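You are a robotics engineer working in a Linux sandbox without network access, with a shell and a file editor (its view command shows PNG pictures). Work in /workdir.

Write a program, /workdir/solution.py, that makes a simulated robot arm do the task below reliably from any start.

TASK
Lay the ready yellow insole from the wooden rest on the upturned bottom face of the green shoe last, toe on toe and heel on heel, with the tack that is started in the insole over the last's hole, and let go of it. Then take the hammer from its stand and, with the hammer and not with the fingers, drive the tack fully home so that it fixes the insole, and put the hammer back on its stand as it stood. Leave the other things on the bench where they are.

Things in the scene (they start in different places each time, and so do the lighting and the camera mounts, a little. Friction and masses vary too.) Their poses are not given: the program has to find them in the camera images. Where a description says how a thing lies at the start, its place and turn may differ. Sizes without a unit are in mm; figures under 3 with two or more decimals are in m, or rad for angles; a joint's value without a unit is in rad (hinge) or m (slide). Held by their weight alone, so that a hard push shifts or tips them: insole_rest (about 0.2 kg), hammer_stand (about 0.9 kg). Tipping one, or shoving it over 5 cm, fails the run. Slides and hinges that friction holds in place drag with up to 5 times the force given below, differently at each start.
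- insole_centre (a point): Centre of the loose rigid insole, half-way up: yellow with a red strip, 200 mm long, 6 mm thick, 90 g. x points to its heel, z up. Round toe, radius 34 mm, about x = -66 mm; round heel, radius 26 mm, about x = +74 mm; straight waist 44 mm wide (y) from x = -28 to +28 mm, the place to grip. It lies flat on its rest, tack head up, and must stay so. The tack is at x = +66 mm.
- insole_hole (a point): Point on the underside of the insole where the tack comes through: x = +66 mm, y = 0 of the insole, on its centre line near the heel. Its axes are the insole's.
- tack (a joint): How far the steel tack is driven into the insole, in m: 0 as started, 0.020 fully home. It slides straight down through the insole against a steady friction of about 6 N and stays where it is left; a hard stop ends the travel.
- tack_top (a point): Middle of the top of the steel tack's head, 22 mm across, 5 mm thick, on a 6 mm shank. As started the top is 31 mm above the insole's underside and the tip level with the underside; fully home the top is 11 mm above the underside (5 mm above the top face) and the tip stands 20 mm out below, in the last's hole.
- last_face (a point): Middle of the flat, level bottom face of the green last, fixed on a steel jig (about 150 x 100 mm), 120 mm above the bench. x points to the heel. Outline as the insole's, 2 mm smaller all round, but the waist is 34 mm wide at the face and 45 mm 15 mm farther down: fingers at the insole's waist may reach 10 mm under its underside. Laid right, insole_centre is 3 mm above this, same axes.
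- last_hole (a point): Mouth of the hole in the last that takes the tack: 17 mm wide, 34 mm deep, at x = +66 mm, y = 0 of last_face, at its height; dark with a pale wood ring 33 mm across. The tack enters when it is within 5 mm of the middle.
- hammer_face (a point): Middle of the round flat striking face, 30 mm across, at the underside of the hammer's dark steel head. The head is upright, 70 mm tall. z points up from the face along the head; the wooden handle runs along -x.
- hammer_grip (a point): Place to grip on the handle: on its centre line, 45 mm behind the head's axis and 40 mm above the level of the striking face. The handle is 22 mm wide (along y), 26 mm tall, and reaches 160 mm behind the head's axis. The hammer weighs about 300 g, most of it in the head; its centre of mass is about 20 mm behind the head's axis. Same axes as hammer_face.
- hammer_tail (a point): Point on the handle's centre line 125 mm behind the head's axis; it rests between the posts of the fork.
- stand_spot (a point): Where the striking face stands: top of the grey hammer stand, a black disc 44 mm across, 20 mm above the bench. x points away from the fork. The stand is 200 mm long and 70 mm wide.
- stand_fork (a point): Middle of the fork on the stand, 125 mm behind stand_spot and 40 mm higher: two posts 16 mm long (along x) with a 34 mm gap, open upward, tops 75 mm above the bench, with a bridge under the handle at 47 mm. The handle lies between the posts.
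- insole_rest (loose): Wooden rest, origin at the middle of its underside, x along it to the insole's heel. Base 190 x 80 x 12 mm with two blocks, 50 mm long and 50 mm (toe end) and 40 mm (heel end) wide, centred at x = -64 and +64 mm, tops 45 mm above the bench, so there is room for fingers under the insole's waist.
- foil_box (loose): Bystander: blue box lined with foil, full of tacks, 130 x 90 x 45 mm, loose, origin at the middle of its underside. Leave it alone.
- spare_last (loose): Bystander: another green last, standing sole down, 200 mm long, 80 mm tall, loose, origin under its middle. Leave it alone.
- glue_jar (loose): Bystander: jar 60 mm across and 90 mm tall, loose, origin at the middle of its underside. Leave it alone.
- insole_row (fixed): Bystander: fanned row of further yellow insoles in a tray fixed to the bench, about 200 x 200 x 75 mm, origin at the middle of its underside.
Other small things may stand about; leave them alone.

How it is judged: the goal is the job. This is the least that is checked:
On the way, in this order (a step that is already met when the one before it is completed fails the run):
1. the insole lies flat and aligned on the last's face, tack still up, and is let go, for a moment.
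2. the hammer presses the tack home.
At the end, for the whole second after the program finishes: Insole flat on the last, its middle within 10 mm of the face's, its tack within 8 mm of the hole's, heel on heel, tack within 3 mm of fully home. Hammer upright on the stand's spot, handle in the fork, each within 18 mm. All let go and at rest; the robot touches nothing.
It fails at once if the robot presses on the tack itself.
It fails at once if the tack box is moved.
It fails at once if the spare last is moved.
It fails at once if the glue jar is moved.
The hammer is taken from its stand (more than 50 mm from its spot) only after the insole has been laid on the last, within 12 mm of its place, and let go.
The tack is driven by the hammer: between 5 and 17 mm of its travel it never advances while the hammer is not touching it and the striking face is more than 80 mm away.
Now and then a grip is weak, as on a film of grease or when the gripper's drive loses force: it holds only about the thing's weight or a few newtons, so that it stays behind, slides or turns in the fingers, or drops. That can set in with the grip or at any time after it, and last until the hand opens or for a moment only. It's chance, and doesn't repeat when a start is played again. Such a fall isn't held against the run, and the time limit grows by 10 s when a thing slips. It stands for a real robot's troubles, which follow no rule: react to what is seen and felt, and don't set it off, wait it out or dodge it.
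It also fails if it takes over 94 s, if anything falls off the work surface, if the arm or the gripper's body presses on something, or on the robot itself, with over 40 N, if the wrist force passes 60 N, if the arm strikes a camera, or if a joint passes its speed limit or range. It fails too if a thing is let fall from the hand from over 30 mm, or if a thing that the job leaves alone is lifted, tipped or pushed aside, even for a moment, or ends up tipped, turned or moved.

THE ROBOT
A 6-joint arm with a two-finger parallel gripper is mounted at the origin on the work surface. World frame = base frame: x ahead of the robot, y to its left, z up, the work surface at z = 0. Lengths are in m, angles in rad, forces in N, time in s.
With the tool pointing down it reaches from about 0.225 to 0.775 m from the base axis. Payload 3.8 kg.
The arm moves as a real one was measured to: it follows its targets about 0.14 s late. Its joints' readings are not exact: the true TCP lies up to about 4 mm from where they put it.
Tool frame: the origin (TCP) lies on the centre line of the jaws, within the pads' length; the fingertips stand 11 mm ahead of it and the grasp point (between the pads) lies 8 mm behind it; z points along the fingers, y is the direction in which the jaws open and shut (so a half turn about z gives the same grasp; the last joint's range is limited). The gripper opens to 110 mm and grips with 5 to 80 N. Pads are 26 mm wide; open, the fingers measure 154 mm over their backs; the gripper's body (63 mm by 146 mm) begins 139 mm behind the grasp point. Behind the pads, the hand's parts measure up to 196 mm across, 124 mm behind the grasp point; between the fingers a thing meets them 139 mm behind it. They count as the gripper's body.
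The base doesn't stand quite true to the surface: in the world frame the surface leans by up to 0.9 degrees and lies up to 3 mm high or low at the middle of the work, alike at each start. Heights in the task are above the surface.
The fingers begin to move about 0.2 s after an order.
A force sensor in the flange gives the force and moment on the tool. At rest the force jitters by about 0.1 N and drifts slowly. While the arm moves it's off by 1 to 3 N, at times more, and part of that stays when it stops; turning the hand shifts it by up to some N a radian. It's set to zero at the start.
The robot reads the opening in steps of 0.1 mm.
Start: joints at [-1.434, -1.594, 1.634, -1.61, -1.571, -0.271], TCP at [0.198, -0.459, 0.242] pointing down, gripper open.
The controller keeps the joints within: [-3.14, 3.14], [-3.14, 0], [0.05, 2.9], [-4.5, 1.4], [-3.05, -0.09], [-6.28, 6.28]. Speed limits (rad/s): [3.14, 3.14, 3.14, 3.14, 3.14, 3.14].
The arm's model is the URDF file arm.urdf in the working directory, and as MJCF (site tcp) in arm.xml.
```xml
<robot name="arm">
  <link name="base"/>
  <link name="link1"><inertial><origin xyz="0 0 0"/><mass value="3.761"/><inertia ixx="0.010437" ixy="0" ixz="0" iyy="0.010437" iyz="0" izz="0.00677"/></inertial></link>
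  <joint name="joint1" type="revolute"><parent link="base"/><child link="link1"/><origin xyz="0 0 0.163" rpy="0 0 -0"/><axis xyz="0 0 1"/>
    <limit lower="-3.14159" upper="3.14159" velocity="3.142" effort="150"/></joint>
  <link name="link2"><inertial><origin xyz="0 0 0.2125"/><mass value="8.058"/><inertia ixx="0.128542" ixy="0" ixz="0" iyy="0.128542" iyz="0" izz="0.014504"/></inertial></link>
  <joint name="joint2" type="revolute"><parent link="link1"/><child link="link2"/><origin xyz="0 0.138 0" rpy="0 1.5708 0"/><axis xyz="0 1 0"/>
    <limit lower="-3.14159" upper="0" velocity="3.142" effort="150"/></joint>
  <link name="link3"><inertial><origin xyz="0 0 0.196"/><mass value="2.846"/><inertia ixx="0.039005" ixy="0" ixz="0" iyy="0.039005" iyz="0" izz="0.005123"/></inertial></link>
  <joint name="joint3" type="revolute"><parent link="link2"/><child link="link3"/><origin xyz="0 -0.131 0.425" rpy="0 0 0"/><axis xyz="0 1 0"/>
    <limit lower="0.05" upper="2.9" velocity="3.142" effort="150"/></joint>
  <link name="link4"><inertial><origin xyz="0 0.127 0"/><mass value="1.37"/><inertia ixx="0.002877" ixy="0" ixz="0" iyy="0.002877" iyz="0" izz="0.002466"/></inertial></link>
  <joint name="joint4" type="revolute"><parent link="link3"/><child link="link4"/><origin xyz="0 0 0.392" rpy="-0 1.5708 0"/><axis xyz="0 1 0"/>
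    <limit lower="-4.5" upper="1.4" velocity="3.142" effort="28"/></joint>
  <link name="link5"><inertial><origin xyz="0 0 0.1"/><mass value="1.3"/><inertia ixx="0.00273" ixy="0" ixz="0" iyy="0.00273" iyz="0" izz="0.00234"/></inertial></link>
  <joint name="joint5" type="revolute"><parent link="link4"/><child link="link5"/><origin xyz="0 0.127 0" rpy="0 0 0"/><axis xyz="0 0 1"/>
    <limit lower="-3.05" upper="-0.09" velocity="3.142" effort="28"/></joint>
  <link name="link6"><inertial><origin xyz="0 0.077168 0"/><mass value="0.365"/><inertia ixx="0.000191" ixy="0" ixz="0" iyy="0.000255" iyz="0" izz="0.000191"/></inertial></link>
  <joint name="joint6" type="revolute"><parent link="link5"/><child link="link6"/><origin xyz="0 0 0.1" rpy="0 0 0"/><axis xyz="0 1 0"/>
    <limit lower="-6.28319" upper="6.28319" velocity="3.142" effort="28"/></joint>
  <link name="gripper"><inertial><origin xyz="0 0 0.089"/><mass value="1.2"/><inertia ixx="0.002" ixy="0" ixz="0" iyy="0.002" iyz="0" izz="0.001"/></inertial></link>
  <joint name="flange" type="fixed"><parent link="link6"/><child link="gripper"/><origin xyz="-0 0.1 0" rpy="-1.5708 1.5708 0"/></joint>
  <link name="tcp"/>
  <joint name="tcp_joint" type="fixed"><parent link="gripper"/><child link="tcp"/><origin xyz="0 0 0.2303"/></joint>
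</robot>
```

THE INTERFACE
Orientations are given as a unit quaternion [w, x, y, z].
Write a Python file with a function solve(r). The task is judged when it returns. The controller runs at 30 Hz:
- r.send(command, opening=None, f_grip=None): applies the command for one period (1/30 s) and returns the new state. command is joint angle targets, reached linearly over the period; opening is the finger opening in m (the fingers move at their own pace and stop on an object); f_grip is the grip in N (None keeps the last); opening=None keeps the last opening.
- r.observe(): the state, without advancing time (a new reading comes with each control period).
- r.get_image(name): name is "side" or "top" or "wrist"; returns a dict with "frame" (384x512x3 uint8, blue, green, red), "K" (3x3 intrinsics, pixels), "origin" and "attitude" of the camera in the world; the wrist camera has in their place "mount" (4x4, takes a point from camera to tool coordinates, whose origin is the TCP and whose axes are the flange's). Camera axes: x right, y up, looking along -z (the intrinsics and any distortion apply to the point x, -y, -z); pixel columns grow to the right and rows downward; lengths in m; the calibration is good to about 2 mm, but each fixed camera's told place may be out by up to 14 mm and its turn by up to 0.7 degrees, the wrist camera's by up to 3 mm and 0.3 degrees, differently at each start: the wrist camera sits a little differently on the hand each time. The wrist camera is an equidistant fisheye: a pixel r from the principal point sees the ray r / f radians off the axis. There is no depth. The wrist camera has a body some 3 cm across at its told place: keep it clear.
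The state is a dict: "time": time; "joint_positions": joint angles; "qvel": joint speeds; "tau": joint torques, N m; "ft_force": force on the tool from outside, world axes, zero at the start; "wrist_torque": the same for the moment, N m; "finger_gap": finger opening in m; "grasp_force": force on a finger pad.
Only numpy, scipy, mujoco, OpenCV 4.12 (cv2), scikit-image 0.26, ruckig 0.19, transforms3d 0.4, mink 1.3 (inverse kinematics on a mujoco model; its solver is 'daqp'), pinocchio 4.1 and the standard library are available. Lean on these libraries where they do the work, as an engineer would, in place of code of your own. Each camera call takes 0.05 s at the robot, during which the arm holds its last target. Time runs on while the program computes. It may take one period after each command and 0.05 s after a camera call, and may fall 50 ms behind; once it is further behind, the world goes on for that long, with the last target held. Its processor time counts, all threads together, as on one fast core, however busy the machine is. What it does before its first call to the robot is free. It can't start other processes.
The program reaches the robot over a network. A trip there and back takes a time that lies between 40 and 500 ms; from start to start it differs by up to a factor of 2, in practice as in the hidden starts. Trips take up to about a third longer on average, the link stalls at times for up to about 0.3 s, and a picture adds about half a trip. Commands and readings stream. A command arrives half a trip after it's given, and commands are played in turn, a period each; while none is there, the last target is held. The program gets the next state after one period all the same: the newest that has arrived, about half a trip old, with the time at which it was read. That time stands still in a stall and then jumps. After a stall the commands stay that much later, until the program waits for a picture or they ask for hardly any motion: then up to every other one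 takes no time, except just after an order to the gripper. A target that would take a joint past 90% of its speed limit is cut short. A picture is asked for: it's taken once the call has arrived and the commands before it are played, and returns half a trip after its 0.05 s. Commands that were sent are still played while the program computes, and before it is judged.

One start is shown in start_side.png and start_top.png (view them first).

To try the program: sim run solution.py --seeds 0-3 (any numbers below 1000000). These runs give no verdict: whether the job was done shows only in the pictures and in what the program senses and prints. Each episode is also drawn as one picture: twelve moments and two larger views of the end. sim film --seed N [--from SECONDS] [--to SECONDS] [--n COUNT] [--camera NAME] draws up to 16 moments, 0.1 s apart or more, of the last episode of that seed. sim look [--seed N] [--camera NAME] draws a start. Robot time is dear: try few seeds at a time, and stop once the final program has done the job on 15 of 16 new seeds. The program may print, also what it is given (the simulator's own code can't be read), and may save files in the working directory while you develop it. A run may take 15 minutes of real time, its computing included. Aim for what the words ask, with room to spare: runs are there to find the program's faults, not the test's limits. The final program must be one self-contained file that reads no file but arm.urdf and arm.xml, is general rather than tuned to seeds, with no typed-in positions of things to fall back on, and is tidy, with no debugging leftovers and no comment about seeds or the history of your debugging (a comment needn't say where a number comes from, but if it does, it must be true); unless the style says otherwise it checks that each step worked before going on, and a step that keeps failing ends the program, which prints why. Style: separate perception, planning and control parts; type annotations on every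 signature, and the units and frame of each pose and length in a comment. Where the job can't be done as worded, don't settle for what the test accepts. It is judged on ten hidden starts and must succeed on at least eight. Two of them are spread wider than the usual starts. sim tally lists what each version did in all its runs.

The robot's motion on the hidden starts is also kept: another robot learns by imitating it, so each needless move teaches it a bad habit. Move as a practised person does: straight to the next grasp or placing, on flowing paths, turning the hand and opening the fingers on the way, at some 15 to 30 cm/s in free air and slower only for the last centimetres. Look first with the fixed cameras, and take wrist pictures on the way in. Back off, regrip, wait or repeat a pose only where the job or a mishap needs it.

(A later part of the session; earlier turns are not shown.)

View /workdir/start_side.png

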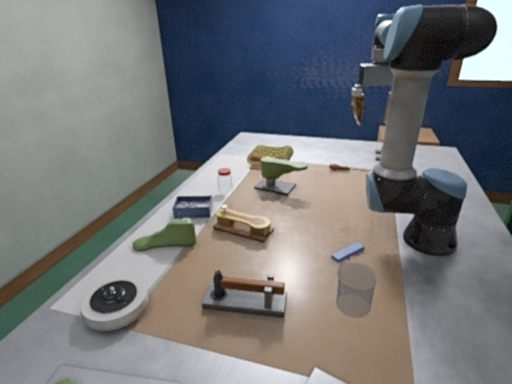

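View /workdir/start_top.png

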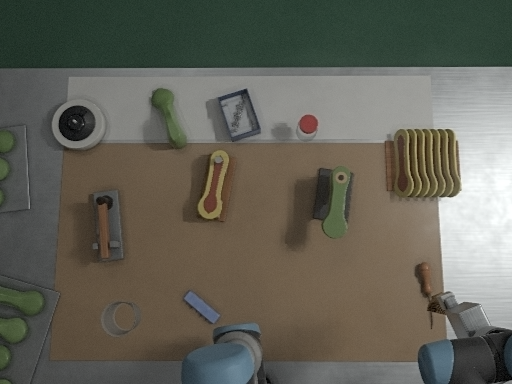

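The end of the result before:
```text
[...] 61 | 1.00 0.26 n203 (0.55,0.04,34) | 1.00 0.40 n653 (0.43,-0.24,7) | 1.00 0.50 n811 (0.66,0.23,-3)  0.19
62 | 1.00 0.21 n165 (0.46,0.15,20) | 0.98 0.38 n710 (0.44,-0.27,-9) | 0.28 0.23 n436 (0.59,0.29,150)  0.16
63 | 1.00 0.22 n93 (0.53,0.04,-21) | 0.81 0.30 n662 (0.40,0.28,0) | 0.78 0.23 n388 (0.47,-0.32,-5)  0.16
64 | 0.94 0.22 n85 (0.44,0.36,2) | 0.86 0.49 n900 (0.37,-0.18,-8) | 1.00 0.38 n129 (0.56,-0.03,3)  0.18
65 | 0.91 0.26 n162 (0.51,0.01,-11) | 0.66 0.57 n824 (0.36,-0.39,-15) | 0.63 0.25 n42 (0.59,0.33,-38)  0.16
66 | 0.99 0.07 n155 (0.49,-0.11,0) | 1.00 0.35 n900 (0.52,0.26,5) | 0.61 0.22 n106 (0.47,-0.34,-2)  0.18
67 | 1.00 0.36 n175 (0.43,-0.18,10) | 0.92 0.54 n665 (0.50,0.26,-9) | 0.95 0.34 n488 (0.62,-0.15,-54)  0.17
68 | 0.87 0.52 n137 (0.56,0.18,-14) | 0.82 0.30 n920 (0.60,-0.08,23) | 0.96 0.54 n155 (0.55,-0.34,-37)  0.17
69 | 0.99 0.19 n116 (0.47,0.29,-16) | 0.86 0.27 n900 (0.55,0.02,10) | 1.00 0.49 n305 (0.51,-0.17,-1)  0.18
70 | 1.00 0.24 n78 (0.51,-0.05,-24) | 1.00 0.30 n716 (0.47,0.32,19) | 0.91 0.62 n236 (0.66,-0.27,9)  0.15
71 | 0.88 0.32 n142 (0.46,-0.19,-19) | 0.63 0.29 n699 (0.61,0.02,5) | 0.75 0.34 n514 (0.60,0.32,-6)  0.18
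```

```bash
cd /workdir; cat > rec.py <<'E'

_solve=solve
class _Rec:
    def __init__(s,r): s.r=r; s.log=[]; s.imgs=[]
    def send(s,q,opening=None,f_grip=None):
        st=s.r.send(q,opening,f_grip); s.log.append((np.array(q),opening,f_grip,st)); return st
    def observe(s): return s.r.observe()
    def get_image(s,n):
        a=s.r.observe(); d=s.r.get_image(n); s.imgs.append((n,dict(d),a,s.r.observe(),len(s.log))); return d
def solve(r):
    import pickle,time
    R=_Rec(r)
    try: _solve(R)
    finally:
        tag=int(abs(R.imgs[0][1]['origin'][0])*1e7)%100000
        print('tag',tag)
        pickle.dump((R.log,R.imgs),open('/workdir/data/run_%d.pkl'%tag,'wb'))
E
cat > sv.py <<'E'
import mujoco,mink
M=mujoco.MjModel.from_xml_path('arm.xml');C=mink.Configuration(M);TK=mink.FrameTask('tcp','site',1,1);D=mujoco.MjData(M)
def fk(q):
    D.qpos[:]=q;mujoco.mj_kinematics(M,D);T=np.eye(4);T[:3,:3]=D.site_xmat[0].reshape(3,3);T[:3,3]=D.site_xpos[0];return T
def ik(T,q):
    C.update(q);TK.set_target(mink.SE3.from_matrix(T))
    for i in range(2): C.integrate_inplace(mink.solve_ik(C,[TK],1.,'daqp',1e-9,limits=[]),1.)
    return C.q.copy()
DOWN=np.diag([-1.,1,-1,1])
def solve(r):
    q=r.observe()['joint_positions'];v=fixed(r.get_image('top'));r.get_image('side')
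    T=fk(q)@DOWN;cur=np.r_[T[:3,3],math.atan2(T[1,0],T[0,0])];print(cur)
    def go(o,dx,dy,z,dyaw=0,op=.08):
        nonlocal q,cur
        _,p,y=o;y=(y+np.pi)%(2*np.pi)-np.pi
        t=np.r_[(pose(*p,y)@[dx,dy,0,1])[:2],z,y+dyaw]
        n=int(30*max(.6,np.linalg.norm(t[:3]-cur[:3])/.2,abs(t[3]-cur[3])/1.))
        for i in range(1,n+1):
            s=i/n;s=s**3*(10-15*s+6*s*s);q=ik(pose(*(cur+s*(t-cur)))@DOWN,q);r.send(q,op)
        cur=t
        r.get_image('wrist')
        for i in range(6): r.send(q)
        r.get_image('wrist')
    I,L,H=[find(v,sw,z)[0][0] for sw,z in((INS,.051),(LAST,.12),(HAM,.02))]
    print(I,L,H)
    for o in sorted([I,L,H],key=lambda o:o[1][1]):
        if o is I: go(I,0,0,.19);go(I,0,0,.11);go(I,-.05,0,.11);go(I,0,0,.19,.6)
        if o is L: go(L,-.06,-.08,.19,0,.044);go(L,0,0,.16);go(L,-.06,.08,.19,0,.044)
        if o is H: go(H,-.04,0,.19);go(H,-.04,0,.125);go(H,-.1,0,.125);go(H,-.04,.1,.19);go(H,-.1,0,.19,1.2)
    r.get_image('top')
E
cat core.py sv.py rec.py > dev.py; sim run dev.py --seeds 0,22
```

```text
seed 0: ran (18.36 s, 0.16 s of it while the program computed)
  peaks (forces smoothed over 0.04 s; joint_speed as a share of its limit): {'wrist_N': 2.16, 'joint_speed': 0.63}
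  printed:
    [ 0.19828667 -0.45897708  0.24208033 -1.16295967]
    (np.float64(0.9967265129089355), array([0.52144385, 0.32217928, 0.051     ]), np.float64(0.13453292519943294)) (np.float64(0.9979392886161804), array([ 0.43634532, -0.17192237,  0.12      ]), np.float64(5.907452790114054)) (np.float64(0.9906062450927742), array([ 0.62930954, -0.08944771,  0.02      ]), np.float64(5.679586531581288))
    tag 61887
seed 22: ran (19.18 s, 0.15 s of it while the program computed)
  peaks (forces smoothed over 0.04 s; joint_speed as a share of its limit): {'wrist_N': 2.55, 'joint_speed': 0.7}
  printed:
    [ 0.19830806 -0.45899205  0.2420773  -1.16297167]
    (np.float64(1.0), array([ 0.55788123, -0.14111761,  0.051     ]), np.float64(0.46239918373219924)) (np.float64(1.0), array([ 0.59469839, -0.28148439,  0.12      ]), np.float64(0.10786625853276627)) (np.float64(0.9270600316741735), array([0.60239558, 0.25275039, 0.02      ]), np.float64(5.6183869397151875))
    tag 20799
seed 0 drawn, picture: /workdir/pics/film_4_0.png
seed 22 drawn, picture: /workdir/pics/film_4_22.png
2 run
```

```bash
cd /workdir; cat > sh.py <<'E'
import pickle,sys,cv2,numpy as np
log,imgs=pickle.load(open(f'data/run_{sys.argv[1]}.pkl','rb'))
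w=[i[1]['frame'] for i in imgs if i[0]=='wrist'][1::2]
cv2.imwrite(sys.argv[2],np.vstack([np.hstack(w[4*i:4*i+4]) for i in range(3)]))
E
python sh.py 61887 v.png; python sh.py 20799 v2.png
```

View /workdir/v.png

View /workdir/v2.png

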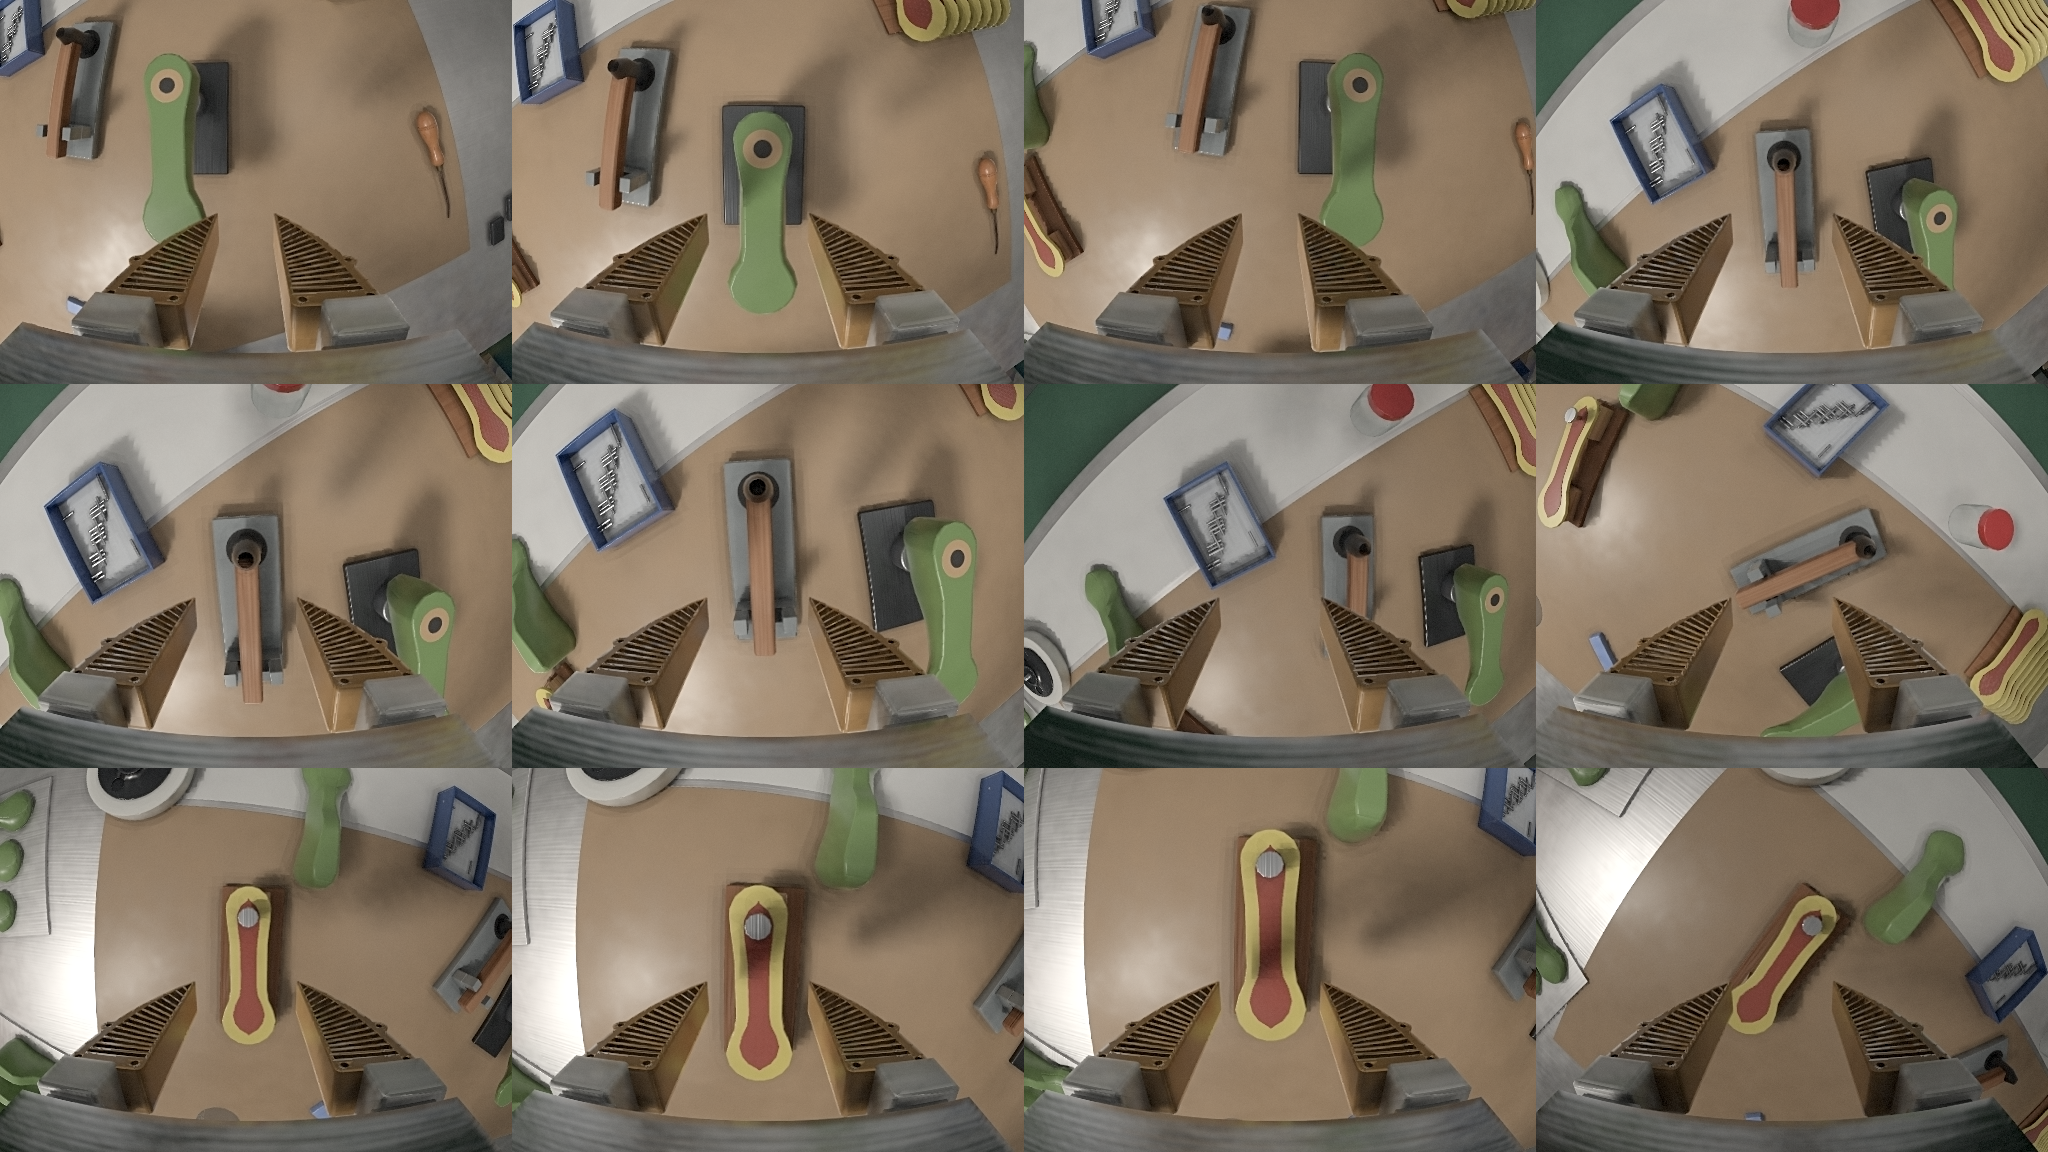

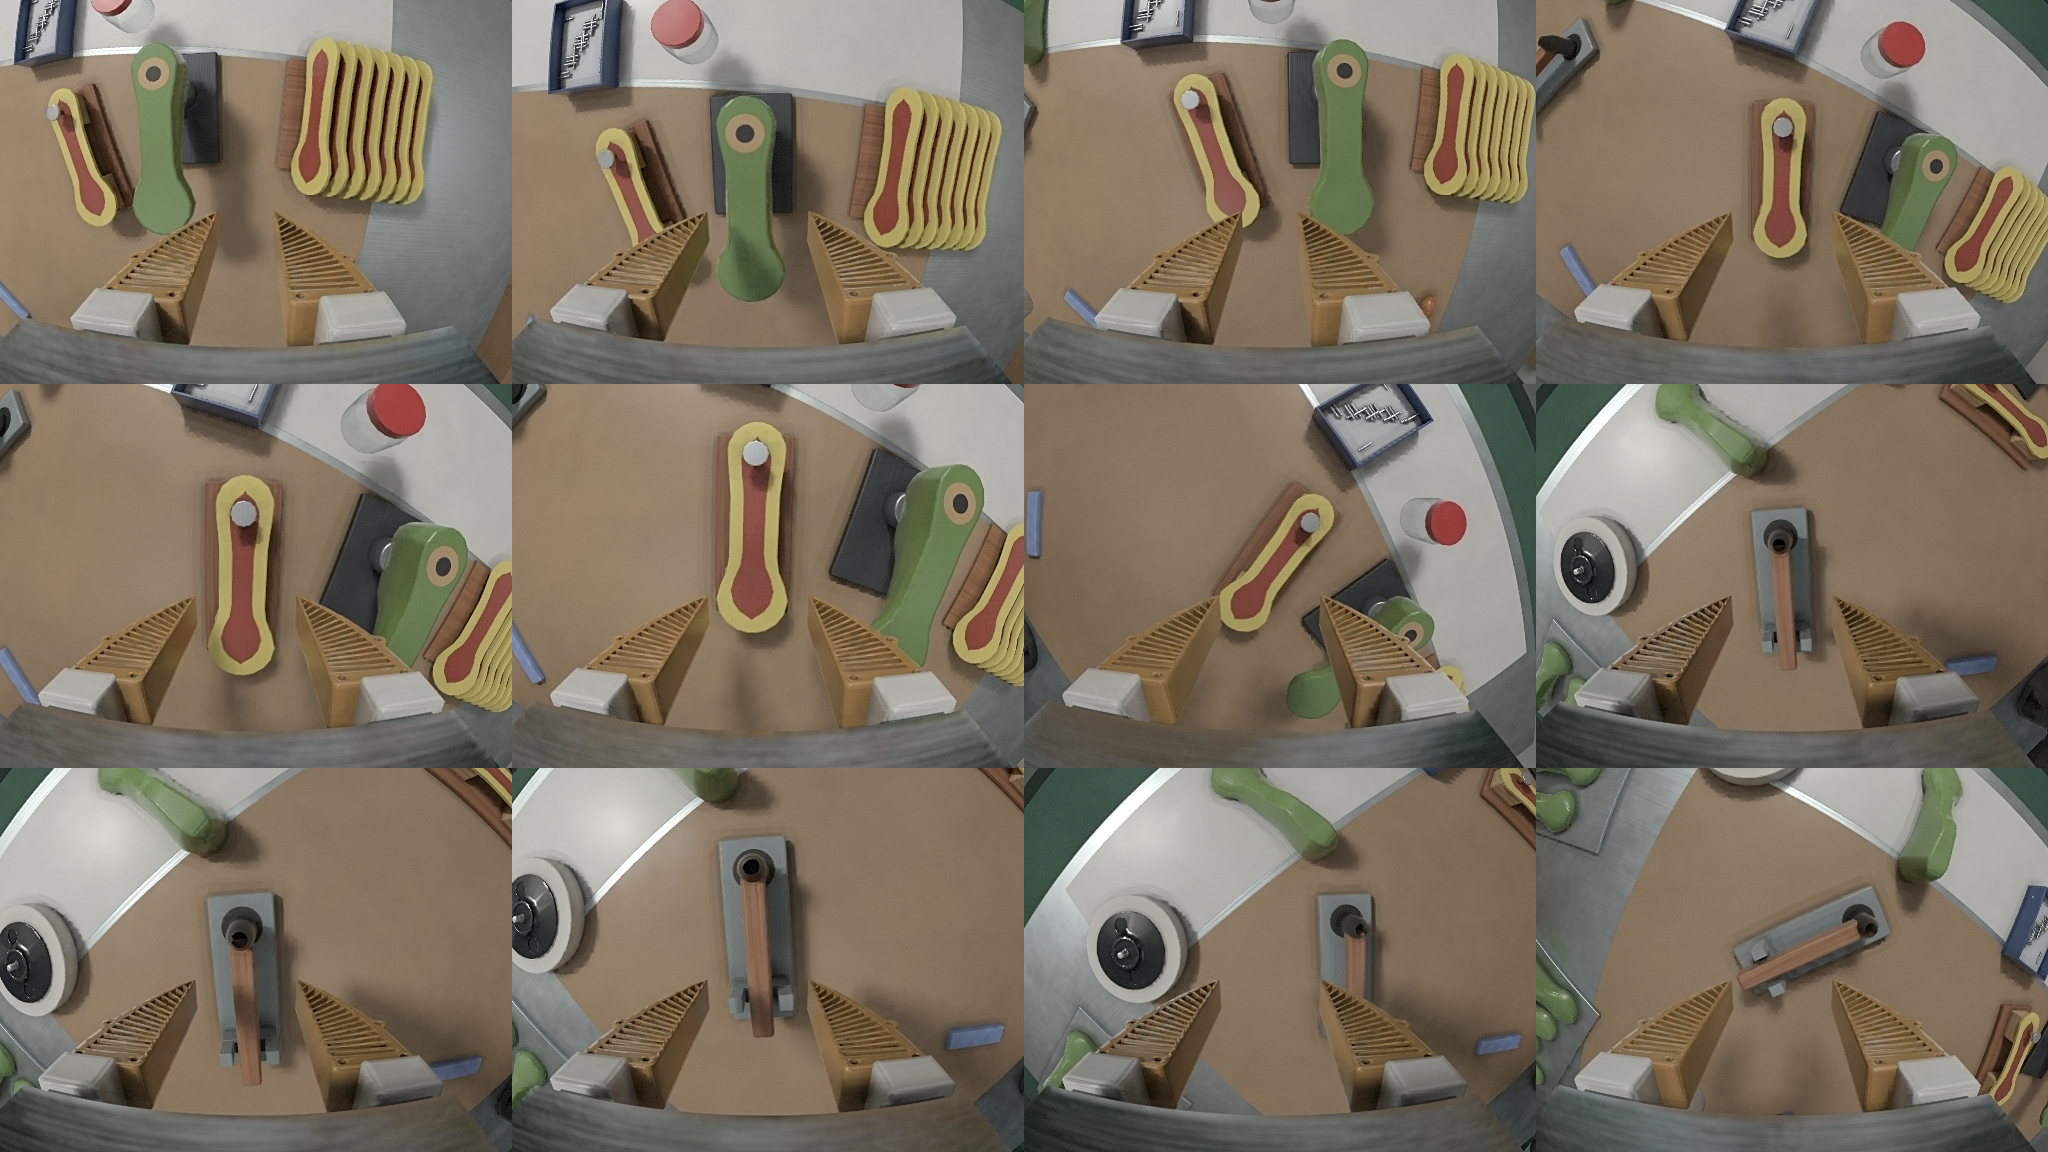

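```bash
cd /workdir; cat > rect.py <<'E'
exec(open('core.py').read()); exec(open('sv.py').read())
import pickle
def wv(i): return View(i[1]['frame'],i[1]['K'],fk(i[3]['joint_positions'])@i[1]['mount'],True)
def near(v,sw,p,y):
    g=np.stack(np.meshgrid(*[np.linspace(-1,1,15)]*3),-1).reshape(-1,3)
    for w in (1,.2):
        X=p+g*[.03*w,.03*w,0];Y=y+g[:,2]*.15*w
        s2=score(v,sw,X,Y);m=s2>s2.max()*.97;p,y=X[m].mean(0),Y[m].mean()
    return p,y
def rect(v,p,y,z,x0,x1):
    xs=np.arange(x0,x1,.25)/1000;ys=np.arange(60,-60,-.25)/1000
    X,Y=np.meshgrid(xs,ys);P=np.stack([X,Y,0*X+z],-1)@pose(*p,y)[:3,:3].T+p
    im=cv2.remap(v.frame,v.project(P).astype(np.float32),None,cv2.INTER_CUBIC)
    for x in range(x0,x1,10):
        for yy in range(-60,60,10): cv2.circle(im,((x-x0)*4,(60-yy)*4),2 if x==0 or yy==0 else 1,(255,255,0),-1)
    return im
if __name__=='__main__':
  log,imgs=pickle.load(open('data/run_61887.pkl','rb'))
  W=[wv(i) for i in imgs if i[0]=='wrist'][1::2]
  o=[]
  p,y=near(W[10],INS,np.array([.521,.322,.051]),.13);o.append(rect(W[10],p,y,0,-120,120))
  p,y=near(W[1],LAST,np.array([.436,-.172,.12]),5.9);o.append(rect(W[1],p,y,0,-120,120))
  p,y=near(W[5],HAM,np.array([.629,-.089,.02]),5.68)
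  for k,z in((5,.053),(4,.053),(5,0),(6,.053)): o.append(rect(W[k],p,y,z,-190,50))
  cv2.imwrite('v.png',np.vstack([np.hstack(o[2*i:2*i+2]) for i in range(3)]))
  np.set_printoptions(precision=2,suppress=True,linewidth=150)
  for i in imgs[2:12]:
    T=fk(log[i[4]-1][0]);print(i[2]['time'],i[3]['time'],(fk(i[2]['joint_positions'])-T)[:3,3]*1e3,(fk(i[3]['joint_positions'])-T)[:3,3]*1e3,i[3]['ft_force'],i[3]['wrist_torque'])
  for l in log[:90:3]: print(round(l[3]['time'],3),fk(l[0])[:3,3]*1e3,fk(l[3]['joint_positions'])[:3,3]*1e3,l[3]['ft_force'],l[3]['wrist_torque'],l[3]['finger_gap'])
E
python rect.py
```

View /workdir/v.png

```text
1.8167 1.9833 [-5.84 -9.32  2.13] [-0.76 -1.14  0.27] [-7.31 -1.36 -0.49] [ 0.02  0.22 -0.04]
2.1917 2.3417 [-0.03 -0.04  0.02] [-0.02  0.    0.01] [-7.9  -1.33 -0.64] [-0.05  0.27 -0.05]
2.925 3.0917 [-23.1  -14.81   8.34] [-3.47 -2.07  1.09] [-6.87 -0.28 -0.43] [ 0.06  0.11 -0.05]
3.2917 3.4417 [-0.22 -0.08  0.02] [ 0.   -0.02  0.01] [-8.04 -1.77 -0.06] [-0.07  0.28 -0.06]
4.0333 4.1917 [  7.47 -25.31  -7.75] [ 1.33 -3.86 -0.97] [-8.24 -0.94 -0.06] [ 0.15  0.32 -0.05]
4.4 4.5667 [ 0.09 -0.18 -0.05] [ 0.02 -0.   -0.01] [-7.58 -2.05 -0.61] [-0.05  0.26 -0.05]
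5.4917 5.65 [-18.73  -1.19   0.2 ] [-2.74 -0.2  -0.23] [-5.95 -0.28  0.05] [-0.01  0.07 -0.04]
5.85 6.0167 [-0.17 -0.02 -0.07] [-0.01 -0.01  0.01] [-6.08 -0.17 -0.31] [-0.    0.19 -0.04]
6.6167 6.7667 [ 0.05 -0.05 15.8 ] [-0.22  0.1   2.31] [-6.12 -0.69 -0.98] [-0.01  0.2  -0.03]
6.9583 7.125 [-0.04  0.02  0.13] [-0.02  0.03  0.01] [-6.28 -0.56 -0.03] [-0.    0.2  -0.04]
0.45 [ 198.31 -458.95  242.07] [ 198.32 -458.97  242.07] [ 0.23 -0.1   0.18] [-0.  0.  0.] 0.110484
0.542 [ 199.43 -457.23  241.69] [ 198.3  -458.99  242.09] [-0.04  0.05  0.  ] [ 0.    0.01 -0.  ] 0.110484
0.658 [ 203.71 -450.65  240.23] [ 198.57 -458.53  241.99] [-0.32 -0.16  0.16] [-0.03  0.02  0.01] 0.110484
0.717 [ 212.25 -437.54  237.32] [ 199.19 -457.62  241.76] [-0.72 -0.48 -0.1 ] [-0.09  0.06 -0.  ] 0.105648
0.85 [ 225.18 -417.7   232.92] [ 203.9  -450.38  240.06] [-0.54 -1.27  0.38] [-0.1   0.05 -0.  ] 0.058776
0.95 [ 241.87 -392.08  227.23] [ 211.39 -439.02  237.57] [-2.15 -2.05 -0.08] [-0.19  0.16 -0.  ] 0.045756000000000005
1.05 [ 261.16 -362.48  220.66] [ 223.37 -421.    233.6 ] [-2.37 -1.03  0.01] [-0.17  0.16 -0.  ] 0.044268
1.142 [ 281.55 -331.19  213.72] [ 237.81 -399.22  228.79] [-2.61 -0.26  0.04] [-0.12  0.16 -0.01] 0.044020000000000004
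1.25 [ 301.38 -300.75  206.96] [ 257.95 -368.78  222.09] [-3.99 -0.57  0.18] [-0.07  0.16 -0.01] 0.044020000000000004
1.35 [ 319.09 -273.57  200.93] [ 277.94 -338.4   215.35] [-4.76  0.18 -1.34] [-0.01  0.15 -0.01] 0.044020000000000004
1.458 [ 333.37 -251.65  196.07] [ 299.12 -305.88  208.15] [-5.05 -0.52 -1.09] [ 0.05  0.12 -0.02] 0.044020000000000004
1.558 [ 343.4  -236.26  192.65] [ 316.67 -278.71  202.11] [-6.78  0.3  -0.27] [ 0.11  0.14 -0.03] 0.044020000000000004
1.65 [ 349.03 -227.61  190.73] [ 329.9  -257.99  197.52] [-5.83  0.83 -0.06] [ 0.14  0.1  -0.03] 0.044020000000000004
1.758 [ 351.02 -224.56  190.05] [ 341.23 -240.09  193.52] [-6.87 -0.25 -1.17] [ 0.13  0.13 -0.05] 0.044020000000000004
2.008 [ 351.17 -224.32  190.  ] [ 350.67 -225.12  190.21] [-7.52 -1.2  -0.28] [ 0.    0.24 -0.05] 0.044020000000000004
2.125 [ 351.17 -224.32  190.  ] [ 351.09 -224.48  190.05] [-8.22 -1.49 -0.8 ] [-0.04  0.26 -0.05] 0.044020000000000004
2.367 [ 351.31 -224.24  189.95] [ 351.18 -224.34  190.01] [-8.42 -1.14 -0.89] [-0.04  0.28 -0.05] 0.044020000000000004
2.467 [ 357.68 -220.32  187.71] [ 351.18 -224.33  190.  ] [-7.99 -1.27 -0.71] [-0.05  0.28 -0.05] 0.044020000000000004
2.575 [ 376.59 -208.69  181.05] [ 353.01 -223.31  189.36] [-9.24 -2.62  0.24] [-0.19  0.5  -0.05] 0.044020000000000004
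2.675 [ 402.56 -192.71  171.9 ] [ 362.11 -217.91  186.33] [-9.49 -2.01  0.11] [-0.18  0.54 -0.06] 0.061008
2.775 [ 424.85 -178.99  164.05] [ 380.11 -207.25  180.12] [-8.65 -1.9  -0.91] [-0.14  0.44 -0.06] 0.077624
2.867 [ 435.36 -172.53  160.35] [ 401.17 -194.34  172.69] [-7.58 -1.97 -0.06] [ 0.    0.15 -0.04] 0.079608
3.125 [ 436.35 -171.92  160.  ] [ 434.14 -173.19  160.62] [-7.14 -1.17 -0.84] [ 0.01  0.15 -0.05] 0.07998000000000001
3.225 [ 436.35 -171.92  160.  ] [ 435.82 -172.17  160.12] [-7.71 -2.14 -0.05] [-0.05  0.24 -0.05] 0.07998000000000001
3.483 [ 436.3  -171.77  160.05] [ 436.33 -171.94  160.02] [-8.26 -1.91  0.18] [-0.06  0.28 -0.05] 0.07998000000000001
3.583 [ 434.32 -164.55  162.29] [ 436.3  -171.89  159.99] [-8.1  -2.23  0.14] [-0.07  0.28 -0.05] 0.07998000000000001
3.675 [ 428.45 -143.14  168.95] [ 435.94 -170.63  160.34] [-7.98 -2.76 -0.66] [-0.26  0.21 -0.06] 0.07998000000000001
3.775 [ 420.38 -113.74  178.1 ] [ 433.46 -161.79  162.93] [-7.18 -4.37 -0.6 ] [-0.4   0.17 -0.05] 0.06844800000000001
3.875 [413.46 -88.5  185.95] [ 428.18 -141.59  169.29] [-6.83 -2.67 -0.65] [-0.24  0.21 -0.05] 0.047368
3.975 [410.19 -76.6  189.65] [ 421.22 -115.14  177.68] [-7.78 -1.51 -0.18] [ 0.05  0.27 -0.04] 0.044392
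```

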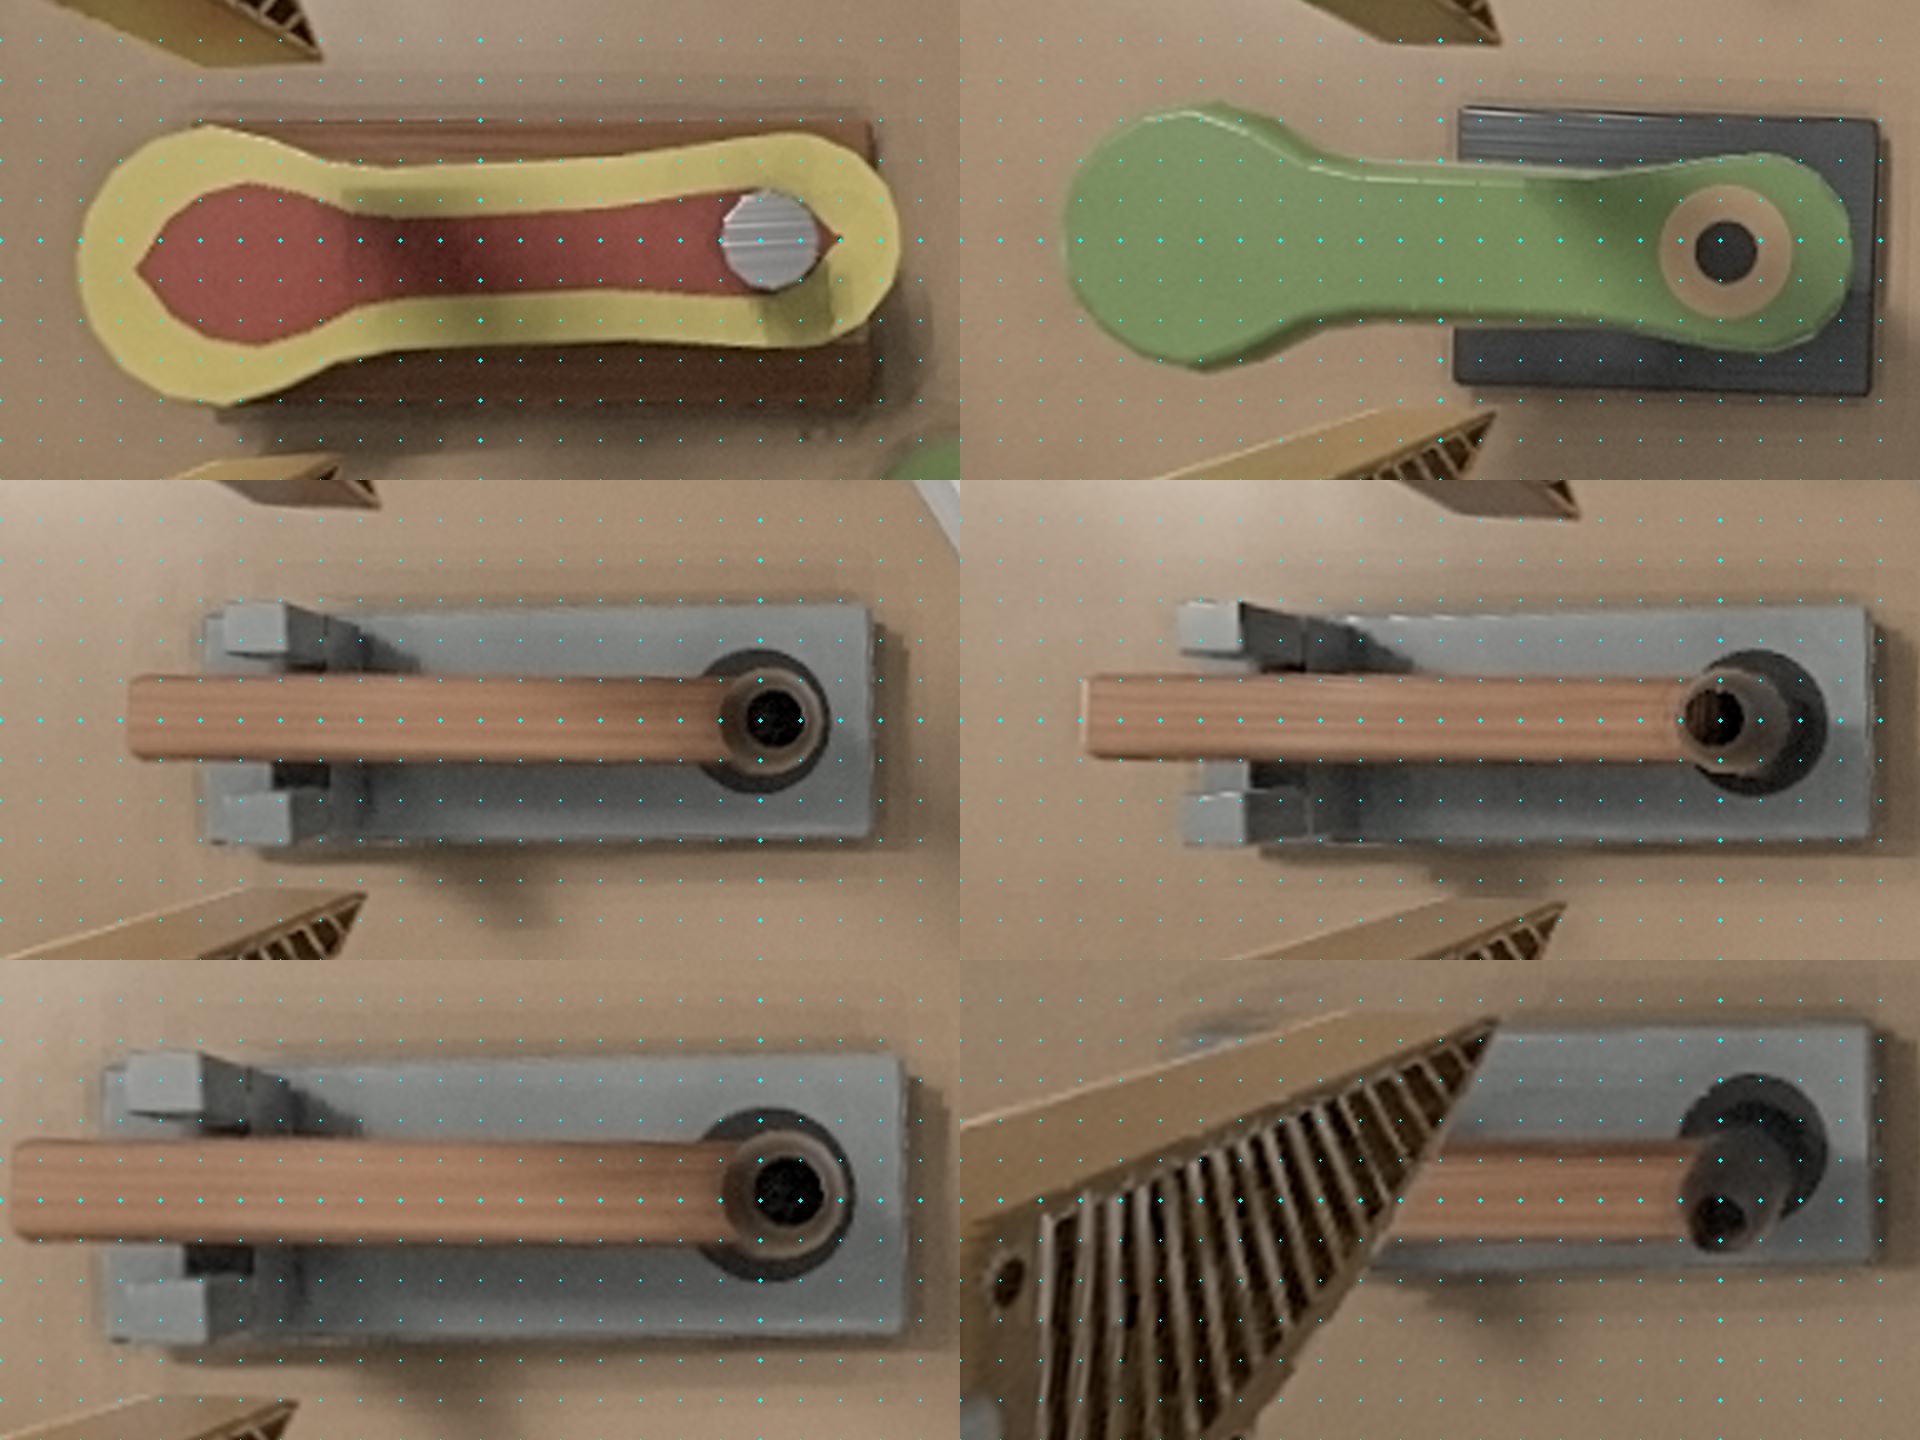

